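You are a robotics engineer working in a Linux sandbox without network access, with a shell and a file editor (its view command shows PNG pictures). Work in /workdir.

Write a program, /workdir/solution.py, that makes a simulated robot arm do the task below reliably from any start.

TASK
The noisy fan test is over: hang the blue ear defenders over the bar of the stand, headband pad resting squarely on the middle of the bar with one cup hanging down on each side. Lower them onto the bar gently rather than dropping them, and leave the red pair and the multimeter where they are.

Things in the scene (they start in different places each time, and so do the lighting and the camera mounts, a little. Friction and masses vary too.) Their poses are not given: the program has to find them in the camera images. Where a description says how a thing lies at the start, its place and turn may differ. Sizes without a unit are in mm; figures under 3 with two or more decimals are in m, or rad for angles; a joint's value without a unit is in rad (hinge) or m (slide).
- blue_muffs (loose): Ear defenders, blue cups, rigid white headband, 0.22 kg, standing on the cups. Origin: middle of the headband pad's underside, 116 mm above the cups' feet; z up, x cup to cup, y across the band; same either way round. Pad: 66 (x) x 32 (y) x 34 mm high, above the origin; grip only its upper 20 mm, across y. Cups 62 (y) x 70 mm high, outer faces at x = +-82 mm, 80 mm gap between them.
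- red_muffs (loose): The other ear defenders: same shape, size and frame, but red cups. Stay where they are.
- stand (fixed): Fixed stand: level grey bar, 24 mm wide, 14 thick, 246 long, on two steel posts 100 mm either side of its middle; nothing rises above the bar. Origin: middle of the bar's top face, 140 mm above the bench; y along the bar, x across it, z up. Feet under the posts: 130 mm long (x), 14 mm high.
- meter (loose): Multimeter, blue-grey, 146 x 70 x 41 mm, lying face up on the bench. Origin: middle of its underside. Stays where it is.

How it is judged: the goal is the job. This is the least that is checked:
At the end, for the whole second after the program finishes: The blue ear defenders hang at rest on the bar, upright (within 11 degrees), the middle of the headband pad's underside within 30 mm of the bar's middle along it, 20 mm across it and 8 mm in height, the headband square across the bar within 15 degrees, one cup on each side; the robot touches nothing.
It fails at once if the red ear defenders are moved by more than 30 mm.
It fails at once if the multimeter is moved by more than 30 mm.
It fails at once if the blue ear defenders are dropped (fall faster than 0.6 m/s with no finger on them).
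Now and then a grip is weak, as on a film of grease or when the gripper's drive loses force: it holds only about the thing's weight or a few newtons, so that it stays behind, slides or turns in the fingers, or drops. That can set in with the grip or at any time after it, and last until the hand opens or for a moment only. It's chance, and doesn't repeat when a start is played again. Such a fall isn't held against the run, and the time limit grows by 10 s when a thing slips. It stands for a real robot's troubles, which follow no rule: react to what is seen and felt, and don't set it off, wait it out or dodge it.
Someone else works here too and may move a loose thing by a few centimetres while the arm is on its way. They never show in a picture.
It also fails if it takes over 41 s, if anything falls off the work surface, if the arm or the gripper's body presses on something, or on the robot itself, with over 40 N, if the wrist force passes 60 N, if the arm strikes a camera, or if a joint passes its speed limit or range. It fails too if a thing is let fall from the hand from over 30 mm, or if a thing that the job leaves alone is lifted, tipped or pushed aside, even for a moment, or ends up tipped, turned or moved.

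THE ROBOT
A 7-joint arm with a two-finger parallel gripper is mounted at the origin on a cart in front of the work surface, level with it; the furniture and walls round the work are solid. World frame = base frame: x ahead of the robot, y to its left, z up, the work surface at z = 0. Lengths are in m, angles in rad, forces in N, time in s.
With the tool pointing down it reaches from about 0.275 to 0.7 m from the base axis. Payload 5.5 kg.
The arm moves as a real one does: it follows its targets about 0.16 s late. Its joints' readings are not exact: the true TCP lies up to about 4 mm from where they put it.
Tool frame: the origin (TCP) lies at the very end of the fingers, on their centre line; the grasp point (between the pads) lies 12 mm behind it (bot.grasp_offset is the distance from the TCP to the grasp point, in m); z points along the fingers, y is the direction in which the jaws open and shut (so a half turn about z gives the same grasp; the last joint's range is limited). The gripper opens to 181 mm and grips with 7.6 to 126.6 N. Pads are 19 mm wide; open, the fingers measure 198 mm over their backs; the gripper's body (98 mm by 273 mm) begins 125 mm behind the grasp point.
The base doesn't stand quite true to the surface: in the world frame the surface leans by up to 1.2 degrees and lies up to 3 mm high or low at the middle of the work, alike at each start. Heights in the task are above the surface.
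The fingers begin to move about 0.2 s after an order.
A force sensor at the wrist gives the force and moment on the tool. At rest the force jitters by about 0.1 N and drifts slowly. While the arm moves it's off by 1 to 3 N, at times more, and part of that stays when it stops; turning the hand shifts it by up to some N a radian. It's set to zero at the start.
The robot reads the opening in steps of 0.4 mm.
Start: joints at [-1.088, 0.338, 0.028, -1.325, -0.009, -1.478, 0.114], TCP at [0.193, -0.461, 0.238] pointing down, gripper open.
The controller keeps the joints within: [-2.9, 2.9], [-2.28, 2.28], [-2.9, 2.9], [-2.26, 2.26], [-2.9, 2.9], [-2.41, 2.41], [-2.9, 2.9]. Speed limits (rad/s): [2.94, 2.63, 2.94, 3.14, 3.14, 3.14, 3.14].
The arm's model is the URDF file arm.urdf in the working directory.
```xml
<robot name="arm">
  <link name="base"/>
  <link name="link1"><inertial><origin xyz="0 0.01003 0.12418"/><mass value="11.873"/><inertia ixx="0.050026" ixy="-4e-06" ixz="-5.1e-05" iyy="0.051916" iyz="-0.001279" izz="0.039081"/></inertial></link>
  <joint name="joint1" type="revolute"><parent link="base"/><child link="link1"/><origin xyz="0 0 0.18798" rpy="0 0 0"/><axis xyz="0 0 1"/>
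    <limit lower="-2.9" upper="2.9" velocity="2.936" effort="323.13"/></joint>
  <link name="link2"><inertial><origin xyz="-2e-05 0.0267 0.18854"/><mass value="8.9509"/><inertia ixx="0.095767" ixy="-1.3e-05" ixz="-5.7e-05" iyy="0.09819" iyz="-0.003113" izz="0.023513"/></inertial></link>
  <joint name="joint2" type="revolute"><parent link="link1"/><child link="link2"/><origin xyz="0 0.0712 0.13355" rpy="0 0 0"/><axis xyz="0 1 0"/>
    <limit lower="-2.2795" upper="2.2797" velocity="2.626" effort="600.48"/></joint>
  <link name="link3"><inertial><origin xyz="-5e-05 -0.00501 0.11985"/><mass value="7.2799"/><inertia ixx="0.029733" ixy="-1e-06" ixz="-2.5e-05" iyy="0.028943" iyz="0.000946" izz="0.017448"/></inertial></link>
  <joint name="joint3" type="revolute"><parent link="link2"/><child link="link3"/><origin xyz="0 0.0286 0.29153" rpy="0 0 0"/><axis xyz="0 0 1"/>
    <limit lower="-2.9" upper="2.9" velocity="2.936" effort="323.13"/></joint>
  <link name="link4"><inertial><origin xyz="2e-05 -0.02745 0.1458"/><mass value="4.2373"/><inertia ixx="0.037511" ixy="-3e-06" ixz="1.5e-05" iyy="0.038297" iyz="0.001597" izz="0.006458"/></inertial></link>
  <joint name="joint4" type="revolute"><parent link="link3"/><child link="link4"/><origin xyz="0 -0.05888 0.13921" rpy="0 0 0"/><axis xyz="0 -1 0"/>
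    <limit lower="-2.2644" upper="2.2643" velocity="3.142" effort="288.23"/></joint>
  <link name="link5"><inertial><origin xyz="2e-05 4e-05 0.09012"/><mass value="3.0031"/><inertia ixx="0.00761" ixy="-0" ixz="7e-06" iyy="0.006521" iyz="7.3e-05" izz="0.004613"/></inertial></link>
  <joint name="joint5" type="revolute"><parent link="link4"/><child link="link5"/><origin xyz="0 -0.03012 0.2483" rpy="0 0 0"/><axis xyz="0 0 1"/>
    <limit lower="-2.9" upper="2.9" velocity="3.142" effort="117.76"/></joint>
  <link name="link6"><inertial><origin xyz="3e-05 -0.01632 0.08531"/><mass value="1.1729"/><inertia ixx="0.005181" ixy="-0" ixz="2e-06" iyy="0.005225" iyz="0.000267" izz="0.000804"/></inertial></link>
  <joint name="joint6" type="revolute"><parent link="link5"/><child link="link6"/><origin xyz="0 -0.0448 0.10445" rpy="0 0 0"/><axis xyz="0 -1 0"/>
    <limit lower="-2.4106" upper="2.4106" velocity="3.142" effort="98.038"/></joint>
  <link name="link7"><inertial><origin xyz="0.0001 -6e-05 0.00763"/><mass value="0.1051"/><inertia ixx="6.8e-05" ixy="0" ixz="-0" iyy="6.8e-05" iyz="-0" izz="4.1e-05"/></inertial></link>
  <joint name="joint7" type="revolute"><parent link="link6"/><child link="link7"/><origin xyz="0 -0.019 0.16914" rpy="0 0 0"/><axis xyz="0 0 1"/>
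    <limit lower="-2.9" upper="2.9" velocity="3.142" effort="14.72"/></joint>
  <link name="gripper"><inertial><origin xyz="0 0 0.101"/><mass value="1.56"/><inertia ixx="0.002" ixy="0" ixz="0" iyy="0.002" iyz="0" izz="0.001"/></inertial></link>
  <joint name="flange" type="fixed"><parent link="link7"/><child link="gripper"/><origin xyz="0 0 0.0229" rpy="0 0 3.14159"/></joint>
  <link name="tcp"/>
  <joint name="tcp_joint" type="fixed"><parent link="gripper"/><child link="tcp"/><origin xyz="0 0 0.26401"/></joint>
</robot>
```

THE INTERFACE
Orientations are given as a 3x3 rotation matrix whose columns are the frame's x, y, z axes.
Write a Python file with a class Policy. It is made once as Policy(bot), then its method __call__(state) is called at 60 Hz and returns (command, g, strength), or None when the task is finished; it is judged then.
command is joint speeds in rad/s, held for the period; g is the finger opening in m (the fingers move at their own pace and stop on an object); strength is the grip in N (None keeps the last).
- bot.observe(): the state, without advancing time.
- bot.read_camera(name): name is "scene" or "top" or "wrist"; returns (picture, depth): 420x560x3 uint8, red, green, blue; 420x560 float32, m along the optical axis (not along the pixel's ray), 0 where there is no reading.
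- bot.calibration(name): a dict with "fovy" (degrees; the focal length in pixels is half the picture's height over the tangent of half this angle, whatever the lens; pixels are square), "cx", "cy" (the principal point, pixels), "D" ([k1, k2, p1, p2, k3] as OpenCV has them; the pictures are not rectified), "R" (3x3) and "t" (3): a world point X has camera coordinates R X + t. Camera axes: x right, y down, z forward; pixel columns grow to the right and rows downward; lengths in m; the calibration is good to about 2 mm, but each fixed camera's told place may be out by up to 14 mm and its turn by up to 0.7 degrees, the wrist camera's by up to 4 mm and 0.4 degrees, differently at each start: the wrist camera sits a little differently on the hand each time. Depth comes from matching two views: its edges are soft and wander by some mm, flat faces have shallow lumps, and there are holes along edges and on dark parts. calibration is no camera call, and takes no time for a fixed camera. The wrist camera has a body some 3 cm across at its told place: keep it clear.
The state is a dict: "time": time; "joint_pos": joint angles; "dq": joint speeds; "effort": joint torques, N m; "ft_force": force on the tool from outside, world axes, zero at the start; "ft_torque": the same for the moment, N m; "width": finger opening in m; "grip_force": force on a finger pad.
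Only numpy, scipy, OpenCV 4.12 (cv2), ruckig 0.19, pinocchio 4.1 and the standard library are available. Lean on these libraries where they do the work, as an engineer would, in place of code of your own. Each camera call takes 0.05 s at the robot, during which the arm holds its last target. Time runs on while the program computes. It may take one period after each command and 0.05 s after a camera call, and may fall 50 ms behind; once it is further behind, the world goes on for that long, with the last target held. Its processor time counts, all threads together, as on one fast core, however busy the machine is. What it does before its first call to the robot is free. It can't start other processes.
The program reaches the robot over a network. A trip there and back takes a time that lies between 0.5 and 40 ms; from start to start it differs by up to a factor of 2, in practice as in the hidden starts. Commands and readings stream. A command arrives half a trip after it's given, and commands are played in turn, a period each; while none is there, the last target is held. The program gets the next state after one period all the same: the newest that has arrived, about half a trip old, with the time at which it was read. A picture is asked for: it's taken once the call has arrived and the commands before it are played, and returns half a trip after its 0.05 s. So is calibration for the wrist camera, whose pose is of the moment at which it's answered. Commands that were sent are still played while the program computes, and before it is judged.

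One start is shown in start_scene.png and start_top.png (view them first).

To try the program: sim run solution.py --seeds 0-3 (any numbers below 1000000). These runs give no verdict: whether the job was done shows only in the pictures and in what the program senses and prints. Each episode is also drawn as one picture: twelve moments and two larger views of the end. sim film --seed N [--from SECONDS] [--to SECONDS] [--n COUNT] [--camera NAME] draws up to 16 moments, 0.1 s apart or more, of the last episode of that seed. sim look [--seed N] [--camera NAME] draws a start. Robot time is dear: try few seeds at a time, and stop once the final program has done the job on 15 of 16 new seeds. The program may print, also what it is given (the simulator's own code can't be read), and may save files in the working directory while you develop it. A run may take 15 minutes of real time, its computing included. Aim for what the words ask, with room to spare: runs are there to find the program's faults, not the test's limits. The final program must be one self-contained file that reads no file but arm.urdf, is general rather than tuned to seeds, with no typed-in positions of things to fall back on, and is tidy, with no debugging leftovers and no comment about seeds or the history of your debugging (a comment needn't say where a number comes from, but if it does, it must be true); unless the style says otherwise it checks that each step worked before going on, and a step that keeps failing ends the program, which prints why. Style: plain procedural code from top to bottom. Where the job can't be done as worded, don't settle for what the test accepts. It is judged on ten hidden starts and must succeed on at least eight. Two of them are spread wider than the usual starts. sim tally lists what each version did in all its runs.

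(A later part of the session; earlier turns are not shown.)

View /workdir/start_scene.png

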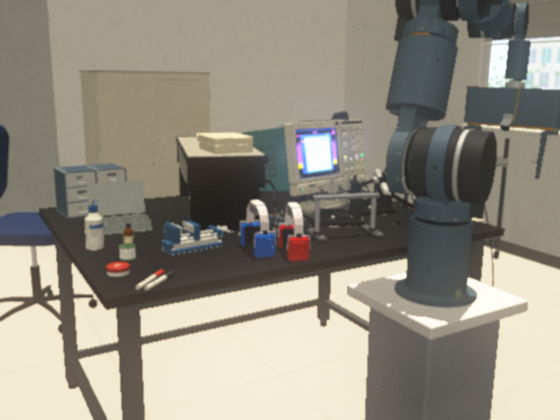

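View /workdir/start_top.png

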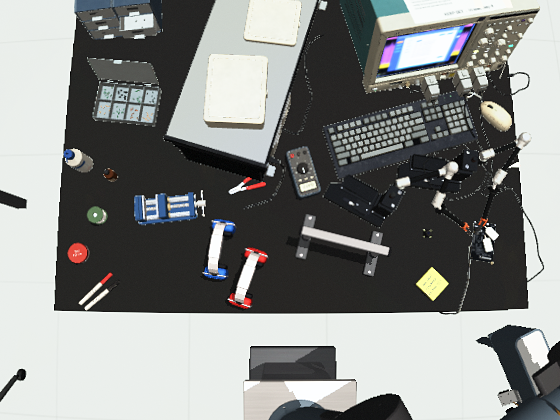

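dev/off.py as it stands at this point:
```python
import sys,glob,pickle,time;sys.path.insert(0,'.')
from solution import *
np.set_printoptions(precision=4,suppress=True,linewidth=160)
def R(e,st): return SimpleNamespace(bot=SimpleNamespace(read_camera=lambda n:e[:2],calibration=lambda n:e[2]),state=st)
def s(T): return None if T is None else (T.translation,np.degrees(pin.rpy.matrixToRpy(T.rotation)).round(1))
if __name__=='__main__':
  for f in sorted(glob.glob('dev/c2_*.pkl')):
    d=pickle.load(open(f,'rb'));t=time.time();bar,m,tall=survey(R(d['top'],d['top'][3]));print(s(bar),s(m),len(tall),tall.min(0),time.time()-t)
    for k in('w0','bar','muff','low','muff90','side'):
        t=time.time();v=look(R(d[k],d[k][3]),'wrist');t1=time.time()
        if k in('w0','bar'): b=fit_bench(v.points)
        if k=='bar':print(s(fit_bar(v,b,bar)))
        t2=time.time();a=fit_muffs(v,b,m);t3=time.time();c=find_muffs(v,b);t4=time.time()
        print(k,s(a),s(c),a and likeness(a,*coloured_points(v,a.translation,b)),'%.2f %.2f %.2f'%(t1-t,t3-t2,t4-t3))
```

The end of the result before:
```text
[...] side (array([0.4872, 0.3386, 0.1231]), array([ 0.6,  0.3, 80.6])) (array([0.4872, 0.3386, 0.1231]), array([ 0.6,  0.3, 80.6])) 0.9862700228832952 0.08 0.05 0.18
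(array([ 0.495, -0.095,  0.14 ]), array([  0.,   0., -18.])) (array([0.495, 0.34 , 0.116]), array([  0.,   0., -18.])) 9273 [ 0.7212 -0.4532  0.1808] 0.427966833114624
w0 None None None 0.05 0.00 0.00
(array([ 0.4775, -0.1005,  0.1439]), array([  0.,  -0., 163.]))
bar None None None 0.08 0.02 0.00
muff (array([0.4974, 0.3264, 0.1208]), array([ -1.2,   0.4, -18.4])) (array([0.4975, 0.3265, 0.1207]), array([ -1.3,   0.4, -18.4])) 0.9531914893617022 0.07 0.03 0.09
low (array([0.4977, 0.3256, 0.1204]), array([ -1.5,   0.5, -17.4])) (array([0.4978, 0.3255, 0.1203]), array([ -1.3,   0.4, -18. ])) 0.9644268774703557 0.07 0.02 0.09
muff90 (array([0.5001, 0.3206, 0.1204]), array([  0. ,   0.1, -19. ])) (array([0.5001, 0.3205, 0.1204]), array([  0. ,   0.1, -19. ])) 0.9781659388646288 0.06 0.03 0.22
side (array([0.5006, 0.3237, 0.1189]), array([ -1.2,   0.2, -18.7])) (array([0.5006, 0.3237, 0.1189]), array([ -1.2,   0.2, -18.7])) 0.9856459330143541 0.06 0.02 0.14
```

```bash
cd /workdir; cat > dev/log_tail.py <<'E'

import pickle
LOG={'st':[],'views':[]}
def _s(T): return None if T is None else '%s %s'%((T.translation*1000).round(1),np.degrees(pin.rpy.matrixToRpy(T.rotation)).round(1))
_see,_ch,_hw,_mv,_P=see_muffs,check_hold,hangs_well,move,Policy
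def see_muffs(r,g):
    m=_see(r,g);LOG['views'][-1]['guess']=g.homogeneous;print('  %.1f see %s | tool %s'%(r.state['time'],_s(m),_s(m and (r.view.tool*POINT_DOWN).actInv(m))));return m
def hangs_well(m,b):
    if np.linalg.norm(m.translation-b.translation)<.1:print('  ONBAR',_s(b.actInv(m)),'bar',_s(b))
    return _hw(m,b)
def move(r,tool,speed=FAST,force_limit=BUMP_FORCE):
    t=r.state['time'];x=yield from _mv(r,tool,speed,force_limit)
    if not x or speed<.02:print('  %.1f-%.1f move done=%s left %s'%(t,r.state['time'],x,((tool_pose(r.state['joint_pos']).translation-tool.translation)*1000).round(1)))
    return x
class _Bot:
    def __init__(s,b):s.b=b
    def read_camera(s,n):
        x=s.b.read_camera(n);LOG['views'].append({'n':n,'im':x,'st':LOG['st'][-1]});return x
    def calibration(s,n):
        c=s.b.calibration(n);LOG['views'][-1]['c']=c;return c
class Policy(_P):
    def __init__(s,bot):_P.__init__(s,_Bot(bot))
    def __call__(s,st):
        LOG['st'].append(st);x=_P.__call__(s,st)
        if x is None:
            f='/workdir/dev/log_%d.pkl'%(abs(LOG['views'][0]['c']['t'][0])*1e6);print('  ',f);pickle.dump(LOG,open(f,'wb'))
        return x
E
cat solution.py dev/log_tail.py > dev/run.py; time sim run dev/run.py --seeds 0-3
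```

```text
seed 0: ran (18.18 s, 1.05 s of it while the program computed)
  peaks (forces smoothed over 0.04 s; joint_speed as a share of its limit): {'wrist_N': 42.74, 'joint_speed': 0.61}
  printed:
      4.4 see [513.8 405.6 121.4] [ 2.8  0.2 80. ] | tool [ -11.3    8.3 -137.8] [2.8 0.1 1.9]
      6.0 see [509.  407.7 121.4] [ 0.5  0.7 78. ] | tool [  2.    7.  -59.5] [-2.2  0.4 -1.8]
      6.9 see [510.2 406.7 121.4] [-0.4  0.3 79. ] | tool [ -3.2  -2.6 -59.8] [-1.  -0.1  0.8]
      8.2 see [509.7 407.4 122.2] [ 0.2  0.7 78.7] | tool [  0.6   1.2 -17.7] [ 0.6  0.5 -0.3]
      9.7 see [509.1 408.  291.1] [ 0.2  0.7 78.5] | tool [  0.5   1.3 -17.7] [ 0.8  0.4 -0.6]
      12.1 see [ 454.6 -275.9  291.7] [ -0.4  -0.2 -19.2] | tool [  0.8   1.7 -17.9] [ 0.4  0.4 -0.5]
      13.5 see [ 454.5 -277.5  160.4] [  0.2  -0.2 -19.3] | tool [  0.2   1.1 -18.2] [ 0.6  0.3 -0.4]
      14.2-14.8 move done=False left [ 0.5 -0.4  8. ]
      16.7 see [ 454.3 -275.8  144.1] [ -0.6   0.8 -18. ] | tool [  -0.4    1.2 -116.5] [-0.5  0.8  1.4]
      ONBAR [ 0.2 -0.8 -0.2] [  -0.6    0.8 -178.6] bar [ 454.2 -276.6  144.3] [  0.   -0.  160.6]
    Done: the blue ear defenders hang on the bar.
       /workdir/dev/log_70123.pkl
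seed 1: ran (16.57 s, 1.18 s of it while the program computed)
  peaks (forces smoothed over 0.04 s; joint_speed as a share of its limit): {'wrist_N': 4.75, 'joint_speed': 0.34}
  printed:
      4.5 see [515.8 325.7 121.6] [  1.3  -0.3 -86. ] | tool [ -23.6   -2.7 -138.7] [  1.2  -0.2 178.1]
      6.0 see [516.2 326.7 120.8] [-0.8  0.6 93.6] | tool [  0.2   0.5 -61.4] [ 0.7  0.4 -0.5]
      7.4 see [511.8 326.2 123.2] [-1.4  0.8 92.7] | tool [ -0.5   4.7 -15.4] [-0.6  0.2 -0.8]
      8.9 see [512.3 325.5 291.2] [-2.1  0.7 93.4] | tool [  0.1   5.  -15.4] [-1.2  0.1 -0. ]
      10.8 see [500.8  -5.5 291.2] [ 0.1  0.3 18.1] | tool [ -0.3   4.  -15.5] [-1.2  0.5  0.1]
      12.1 see [501.3  -5.  161.4] [ 0.4 -0.6 17.2] | tool [ -0.6   4.8 -16.1] [-0.7  0.1 -0.7]
      12.8-13.2 move done=False left [ 0.1 -0.2 10.6]
      15.1 see [500.6  -6.2 145.3] [-0.8 -2.9 18.8] | tool [  -0.8   -0.6 -115.9] [-0.8 -2.9  0.8]
      ONBAR [0.  0.3 0.6] [  -0.8   -2.9 -179.1] bar [500.6  -5.8 144.6] [   0.     0.  -162.1]
    Done: the blue ear defenders hang on the bar.
       /workdir/dev/log_72301.pkl
seed 2: ran (16.42 s, 1.02 s of it while the program computed)
  peaks (forces smoothed over 0.04 s; joint_speed as a share of its limit): {'wrist_N': 31.94, 'joint_speed': 0.35}; upsets: ['blue_muffs was moved 19 mm at 3.3 s']
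  printed:
      4.0 see [497.4 327.  120.8] [ -1.2   0.4 -18.7] | tool [   5.2  -10.3 -139.4] [-1.1  0.4 -0.7]
      5.5 see [497.5 326.5 120.5] [ -1.1   0.5 -18.7] | tool [ -0.5  -1.2 -60. ] [-0.1  0.2  0.1]
      6.8 see [497.6 325.4 121.1] [ -2.    0.8 -15.6] | tool [  0.5  -1.3 -17.4] [-1.   0.3  3.1]
      8.3 see [499.4 327.3 290.6] [ -1.6   1.  -18.4] | tool [  0.7   1.8 -16.9] [-0.5  0.6  0.3]
      10.2 see [476.9 -99.8 290.3] [ -0.3  -0.6 -16.2] | tool [  0.2   0.8 -17. ] [-0.8  0.   0.8]
      11.6 see [ 478.7 -101.6  160.8] [ -0.4  -0.2 -16.9] | tool [  0.6   0.5 -17.7] [-1.2  0.1  0.6]
      12.3-13.0 move done=False left [0.6 1.  7.8]
      15.0 see [477.9 -98.5 143.9] [ -0.9   0.9 -16.7] | tool [  -0.6    1.3 -118. ] [-1.   1.1  0.1]
      ONBAR [-0.1 -1.9  0.1] [  -0.9    0.9 -179.9] bar [ 477.2 -100.3  143.8] [  0.   -0.  163.2]
    Done: the blue ear defenders hang on the bar.
       /workdir/dev/log_77419.pkl
seed 3: ran (17.13 s, 1.0 s of it while the program computed)
  peaks (forces smoothed over 0.04 s; joint_speed as a share of its limit): {'wrist_N': 26.41, 'joint_speed': 0.33}; upsets: ['blue_muffs was moved 25 mm at 3.1 s']
  printed:
      4.1 see [483.9 338.9 124.1] [-0.  -0.  81.6] | tool [  32.    18.6 -136. ] [ 0.  -0.1  3.7]
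      5.8 see [484.3 339.  123.4] [-0.1  0.3 81.1] | tool [ -0.3   0.7 -60.2] [ 0.   0.4 -0.5]
      7.2 see [482.7 339.1 124.4] [-2.   0.5 81.4] | tool [ -0.6   1.5 -17. ] [-1.9  0.2  0.3]
      8.6 see [483.5 338.2 294. ] [-1.1  0.9 80.7] | tool [  0.    1.8 -16.4] [-0.9  0.6 -0.2]
      10.6 see [ 503.  -139.   291.8] [-0.6 -0.3  4.2] | tool [ -0.3   1.2 -16.9] [-1.5  0.3  0.6]
      12.1 see [ 504.8 -140.5  164.1] [0.2 0.1 1.2] | tool [ -0.2   0.8 -17.1] [-1.3  0.5 -1.5]
      12.8-13.6 move done=False left [ 0.8 -0.2  7.5]
      15.6 see [ 503.8 -138.6  146.9] [-0.2  0.6  4.1] | tool [   0.6    0.9 -114.2] [-0.2  0.7  0.7]
      ONBAR [-0.6 -1.3 -0. ] [  -0.2    0.6 -179.2] bar [ 503.3 -139.9  146.9] [   0.     0.  -176.7]
    Done: the blue ear defenders hang on the bar.
       /workdir/dev/log_56666.pkl
seed 0 drawn, picture: /workdir/pics/film_10_0.png
seed 1 drawn, picture: /workdir/pics/film_10_1.png
seed 2 drawn, picture: /workdir/pics/film_10_2.png
seed 3 drawn, picture: /workdir/pics/film_10_3.png
4 run

real	0m34.323s
user	0m0.051s
sys	0m0.000s
```

```bash
cd /workdir; cat > dev/f.py <<'E'
import sys;sys.path.insert(0,'dev')
from off import *
L=pickle.load(open(f'dev/log_{sys.argv[1]}.pkl','rb'));a,b=map(float,sys.argv[2:4]);n=int(sys.argv[4])
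F=np.array([np.linalg.norm(x['ft_force']) for x in L['st']]);print('peak',F.max(),L['st'][F.argmax()]['time'])
for x in [x for x in L['st'] if a<=x['time']<=b][::n]:print('%.2f'%x['time'],(tool_pose(x['joint_pos']).translation*1000).round(2),x['ft_force'].round(1),'%.1f %.1f'%(x['width']*1000,x['grip_force']))
E
python3 dev/f.py 70123 13.5 15.8 2; python3 dev/f.py 70123 7.4 8.6 3; python3 dev/f.py 72301 12.7 13.9 3;python3 dev/f.py 77419 12.2 13.9 3
```

View /workdir/pics/film_10_0.png

```text
peak 44.26120970327269 15.1833
13.58 [ 453.49 -278.11  178.14] [-7.1 -1.4 -1.7] 30.5 35.0
13.62 [ 453.41 -278.07  178.05] [-7.1 -1.4 -1.8] 30.5 35.0
13.65 [ 453.33 -278.1   177.97] [-7.  -1.2 -1.7] 30.5 35.0
13.68 [ 453.2  -278.23  177.85] [-7.  -1.5 -1.4] 30.5 35.0
13.72 [ 453.14 -278.35  177.59] [-7.3 -1.6 -1.5] 30.5 35.0
13.75 [ 453.2  -278.43  177.15] [-7.1 -1.6 -1.3] 30.5 35.0
13.78 [ 453.39 -278.41  176.46] [-6.9 -1.6 -1.1] 30.5 35.0
13.82 [ 453.59 -278.32  175.56] [-7.  -2.  -1.5] 30.5 35.0
13.85 [ 453.77 -278.15  174.5 ] [-7.1 -1.5 -1.3] 30.5 35.0
13.88 [ 453.91 -277.98  173.31] [-7.2 -1.6 -1.7] 30.5 35.0
13.92 [ 453.95 -277.8   171.99] [-7.3 -1.8 -1.7] 30.5 35.0
13.95 [ 453.9  -277.61  170.67] [-7.6 -1.5 -1.7] 30.5 35.0
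13.98 [ 453.77 -277.44  169.49] [-7.3 -1.4 -1.4] 30.5 35.0
14.02 [ 453.67 -277.3   168.57] [-7.1 -1.4 -2. ] 30.5 35.0
14.05 [ 453.64 -277.22  167.91] [-7.2 -1.1 -2.2] 30.5 35.0
14.08 [ 453.71 -277.22  167.51] [-7.  -1.3 -1.8] 30.5 35.0
14.12 [ 453.81 -277.28  167.31] [-6.7 -1.6 -1.8] 30.5 35.0
14.15 [ 453.89 -277.39  167.23] [-6.9 -1.1 -1.8] 30.5 35.0
14.18 [ 453.95 -277.51  167.23] [-6.8 -1.4 -1.6] 30.5 35.0
14.22 [ 453.96 -277.6   167.23] [-6.8 -1.5 -1.6] 30.5 35.0
14.25 [ 453.92 -277.73  167.21] [-6.8 -1.4 -1.6] 30.5 35.0
14.28 [ 453.85 -277.85  167.11] [-7.  -1.5 -1.5] 30.5 35.0
14.32 [ 453.83 -277.89  166.93] [-7.1 -1.5 -1.5] 30.5 35.0
14.35 [ 453.85 -277.83  166.65] [-6.9 -1.6 -1.6] 30.5 35.0
14.38 [ 453.87 -277.73  166.31] [-6.9 -1.8 -1.8] 30.5 35.0
14.42 [ 453.89 -277.61  165.95] [-6.7 -1.4 -1.6] 30.5 35.0
14.45 [ 453.91 -277.52  165.58] [-6.9 -1.6 -1.8] 30.5 35.0
14.48 [ 453.9  -277.44  165.22] [-6.9 -1.5 -1.7] 30.5 35.0
14.52 [ 453.9  -277.43  164.88] [-6.9 -1.4 -1.5] 30.5 35.0
14.55 [ 453.88 -277.44  164.54] [-6.9 -1.6 -1.7] 30.5 35.0
14.58 [ 453.86 -277.46  164.23] [-6.8 -1.5 -2. ] 30.5 35.0
14.62 [ 453.84 -277.5   163.91] [-6.9 -1.8 -1.7] 30.5 35.0
14.65 [ 453.83 -277.52  163.6 ] [-6.9 -1.8 -1.8] 30.5 35.0
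14.68 [ 453.82 -277.55  163.3 ] [-6.9 -1.5 -1.9] 30.5 35.0
14.72 [ 453.83 -277.57  163.  ] [-6.9 -1.6 -0.5] 30.5 35.0
14.75 [ 453.93 -277.61  162.8 ] [-6.5 -0.1 10.7] 30.5 35.0
14.78 [ 454.07 -277.67  162.68] [-7.6  1.8 19.3] 30.5 35.0
14.82 [ 454.13 -277.7   162.6 ] [-8.7  2.8 25.3] 30.5 35.1
14.85 [ 454.16 -277.73  162.53] [-9.4  3.7 31. ] 30.5 35.1
14.88 [ 454.19 -277.75  162.47] [-9.9  4.5 35.1] 30.5 35.1
14.92 [ 454.21 -277.75  162.41] [-9.8  4.7 36.6] 30.5 35.1
14.95 [ 454.23 -277.76  162.39] [-10.7   5.2  36.8] 30.5 35.1
14.98 [ 454.28 -277.77  162.38] [-11.4   5.7  38. ] 30.5 35.1
15.02 [ 454.31 -277.78  162.36] [-12.    5.9  38.8] 30.5 35.1
15.05 [ 454.34 -277.8   162.35] [-12.4   6.3  40.2] 30.5 35.1
15.08 [ 454.37 -277.81  162.34] [-13.1   6.8  40.9] 30.5 35.1
15.12 [ 454.4  -277.82  162.33] [-13.1   6.7  40.9] 30.5 35.1
15.15 [ 454.42 -277.82  162.33] [-13.5   6.9  41.3] 30.5 35.1
15.18 [ 454.42 -277.82  162.32] [-13.5   7.1  41.6] 30.5 35.1
15.22 [ 454.35 -277.75  162.05] [-8.  -0.7 -2. ] 33.1 0.0
15.25 [ 454.25 -277.73  161.99] [-7.  -1.5 -0.6] 37.9 0.0
15.28 [ 454.17 -277.71  161.96] [-6.6 -1.9  0.8] 44.2 0.0
15.32 [ 454.11 -277.69  161.9 ] [-6.6 -1.7 -0. ] 50.8 0.0
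15.35 [ 454.08 -277.71  161.88] [-6.8 -1.8 -0.2] 57.8 0.0
15.38 [ 454.07 -277.73  161.89] [-7.  -1.9  0. ] 63.3 0.0
15.42 [ 454.07 -277.74  161.9 ] [-7.1 -1.8  0.1] 65.9 0.0
15.45 [ 454.06 -277.74  161.88] [-6.7 -1.6 -0.1] 67.3 0.0
15.48 [ 454.06 -277.74  161.89] [-7.  -1.6  0. ] 68.1 0.0
15.52 [ 454.06 -277.76  161.89] [-7.  -1.9  0.1] 68.1 0.0
15.55 [ 454.04 -277.78  161.89] [-6.8 -1.9 -0.2] 68.4 0.0
15.58 [ 454.01 -277.84  161.89] [-6.9 -2.  -0.1] 68.4 0.0
15.62 [ 453.86 -277.72  161.87] [-4.8 -2.6  0.3] 68.4 0.0
15.65 [ 452.5  -276.88  161.92] [-5.2 -2.9 -1.3] 68.4 0.0
15.68 [ 450.42 -275.73  162.73] [-6.7 -1.  -2.8] 68.4 0.0
15.72 [ 448.95 -275.09  165.11] [-7.5 -1.  -2.1] 68.4 0.0
15.75 [ 448.65 -274.92  169.15] [-6.8 -1.6 -2. ] 68.4 0.0
15.78 [ 449.13 -275.07  174.41] [-6.4 -1.  -1.4] 68.4 0.0
peak 44.26120970327269 15.1833
7.40 [510.56 406.05 158.7 ] [ -7.8 -14.1   0.7] 69.9 0.0
7.45 [510.82 405.61 153.99] [ -7.5 -14.    0. ] 69.9 0.0
7.50 [510.93 405.28 149.3 ] [ -7.5 -14.1   0.1] 69.9 0.0
7.55 [510.82 404.79 144.99] [ -7.2 -13.8  -0.7] 69.9 0.0
7.60 [510.74 404.01 141.8 ] [ -7.7 -14.1  -1.3] 69.9 0.0
7.65 [511.   403.28 140.18] [ -7.9 -14.6  -0.8] 69.9 0.0
7.70 [511.58 403.07 139.83] [ -7.6 -14.3  -0.6] 69.9 0.0
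7.75 [512.17 403.33 140.08] [ -7.6 -14.1  -0.1] 69.9 0.0
7.80 [512.42 403.9  140.39] [ -7.1 -14.    0.1] 69.9 0.0
7.85 [512.2  404.7  140.47] [ -7.2 -14.2   0.1] 69.9 0.0
7.90 [511.73 405.47 140.36] [ -7.5 -13.8   0.1] 67.3 0.0
7.95 [511.27 406.03 140.18] [ -7.5 -14.1  -0. ] 59.6 0.0
8.00 [510.95 406.37 140.04] [ -7.7 -14.2  -0.1] 49.7 0.0
8.05 [510.77 406.54 139.96] [ -7.4 -14.   -0.2] 39.4 0.0
8.10 [510.68 406.61 139.91] [ -7.2 -14.5   0. ] 30.9 35.2
8.15 [510.64 406.64 139.9 ] [ -7.3 -14.9   1.6] 30.9 35.0
8.20 [510.63 406.65 139.9 ] [ -7.1 -15.5   1.8] 30.5 35.0
8.38 [510.57 406.76 139.88] [ -6.7 -16.    3.1] 30.5 35.0
8.43 [510.43 407.02 139.96] [ -7.5 -14.4  -1.8] 30.5 35.0
8.47 [510.48 407.3  140.19] [ -7.4 -14.8  -1.5] 30.5 35.0
8.53 [510.4  407.99 140.59] [ -7.5 -14.4  -2.1] 30.5 35.0
8.57 [508.84 407.88 141.35] [ -6.5 -14.1  -3.9] 30.5 35.0
peak 14.44418174490083 9.45
12.70 [502.5  -10.03 165.95] [ 1.1  7.8 -1.6] 30.9 35.0
12.75 [502.4  -10.05 165.01] [ 0.9  7.5 -1.1] 30.9 35.0
12.80 [502.59 -10.12 164.75] [ 1.1  7.8 -0.9] 30.9 35.0
12.85 [502.83 -10.26 164.73] [ 1.4  8.  -0.9] 30.9 35.0
12.90 [502.97 -10.4  164.74] [ 1.5  8.  -1.1] 30.9 35.0
12.95 [503.06 -10.56 164.75] [ 1.2  8.1 -0.9] 30.9 35.0
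13.00 [503.19 -10.73 164.67] [ 1.2  7.4 -0.2] 30.9 35.0
13.05 [503.04 -10.73 164.25] [0.5 7.5 0.9] 30.9 35.0
13.10 [502.84 -10.65 163.72] [0.3 7.5 1.8] 30.9 35.0
13.15 [502.76 -10.56 163.21] [-0.1  7.4  2.8] 30.9 35.0
13.20 [502.72 -10.53 162.76] [-0.3  7.2  3.5] 30.9 35.0
13.25 [502.67 -10.54 162.41] [-0.1  7.6  3.8] 30.9 35.0
13.30 [502.61 -10.55 162.25] [-0.5  7.6  3.9] 30.9 35.0
13.35 [502.72 -10.57 162.22] [-0.1  7.6  4. ] 30.9 35.0
13.40 [502.82 -10.54 162.18] [-0.4  7.4  4.2] 30.9 35.0
13.45 [502.92 -10.5  162.16] [-0.3  7.2  4.1] 30.9 35.0
13.50 [502.96 -10.46 162.14] [-0.4  7.4  4.2] 30.9 35.0
13.55 [503.   -10.43 162.16] [2.  8.  0.1] 31.6 0.1
13.60 [503.07 -10.41 162.36] [1.3 7.8 0.2] 38.3 0.0
13.65 [503.17 -10.39 162.65] [1.7 7.8 0.2] 47.5 0.0
13.70 [503.26 -10.38 162.96] [1.4 7.8 0. ] 58.1 0.0
13.75 [503.35 -10.38 163.23] [1.6 7.8 0.3] 65.1 0.0
13.80 [503.42 -10.37 163.45] [1.6 7.8 0.1] 67.7 0.0
13.85 [503.45 -10.37 163.59] [ 2.1  8.  -0.2] 68.4 0.0
13.90 [502.94 -10.41 163.7 ] [ 1.6  7.9 -0.2] 68.8 0.0
peak 32.634763812153764 13.275
12.21 [ 476.17 -101.32  166.02] [ 0.2  1.5 -2.6] 30.9 35.0
12.26 [ 476.45 -101.3   165.88] [ 0.2  1.4 -2.2] 30.9 35.0
12.31 [ 476.7  -101.28  165.87] [ 0.3  1.5 -2.3] 30.9 35.0
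12.36 [ 476.82 -101.26  165.86] [ 0.   1.6 -2.2] 30.9 35.0
12.41 [ 477.03 -101.17  165.84] [ 0.3  1.6 -1.8] 30.9 35.0
12.46 [ 477.03 -101.03  165.52] [ 0.5  1.3 -1.9] 30.9 35.0
12.51 [ 476.85 -100.81  165.  ] [ 0.2  1.2 -2.1] 30.9 35.0
12.56 [ 476.71 -100.59  164.45] [ 0.   1.5 -2.1] 30.9 35.0
12.61 [ 476.69 -100.4   163.96] [-0.   1.2 -2.5] 30.9 35.0
12.66 [ 476.74 -100.27  163.52] [ 0.1  1.3 -2. ] 30.9 35.0
12.71 [ 476.78 -100.18  163.08] [ 0.1  1.2 -1.9] 30.9 35.0
12.76 [ 476.82 -100.11  162.66] [ 0.1  1.3 -1.8] 30.9 35.0
12.81 [ 476.85 -100.02  162.23] [-0.1  1.5 -1.9] 30.9 35.0
12.86 [476.89 -99.94 161.82] [-0.1  1.6 -1.9] 30.9 35.0
12.91 [476.96 -99.92 161.48] [-0.8  1.1  7.4] 30.9 35.0
12.96 [477.05 -99.91 161.26] [-2.1  2.  17.3] 30.9 35.0
13.01 [477.13 -99.89 161.12] [-3.7  2.8 24.7] 30.9 35.0
13.06 [477.2  -99.86 161.01] [-4.2  2.7 28.8] 30.9 35.0
13.11 [477.22 -99.83 160.97] [-4.8  1.9 29.4] 30.9 35.1
13.16 [477.26 -99.85 160.96] [-5.5  3.9 29.8] 30.9 35.1
13.21 [477.31 -99.87 160.95] [-6.1  3.6 30.7] 30.9 35.1
13.26 [477.35 -99.87 160.94] [-6.8  3.7 31.6] 30.9 35.1
13.31 [477.37 -99.86 160.93] [-6.9  3.6 31.1] 30.9 35.1
13.36 [477.41 -99.81 160.81] [1.7 0.8 0.4] 31.6 0.0
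13.41 [477.4  -99.74 160.78] [-0.7  1.7 -0.8] 38.3 0.0
13.46 [477.45 -99.67 160.79] [-0.3  1.3 -0.2] 47.5 0.0
13.51 [477.47 -99.63 160.79] [-0.1  1.6  0.1] 58.1 0.0
13.56 [477.45 -99.86 160.82] [-0.1  1.4  0.1] 65.1 0.0
13.61 [ 477.42 -100.26  160.87] [-0.1  1.2 -0. ] 67.7 0.0
13.66 [ 477.41 -100.43  160.89] [0.2 1.6 0.1] 68.4 0.0
13.71 [ 477.4  -100.57  160.9 ] [-0.   1.5  0.1] 68.8 0.0
13.76 [ 477.32 -100.77  160.92] [ 1.4  1.  -0.1] 68.8 0.0
13.81 [ 475.05 -100.63  160.91] [ 0.9  1.2 -0.3] 68.8 0.0
13.86 [ 471.53 -100.23  162.28] [-0.8  1.3 -3.1] 68.8 0.0
```

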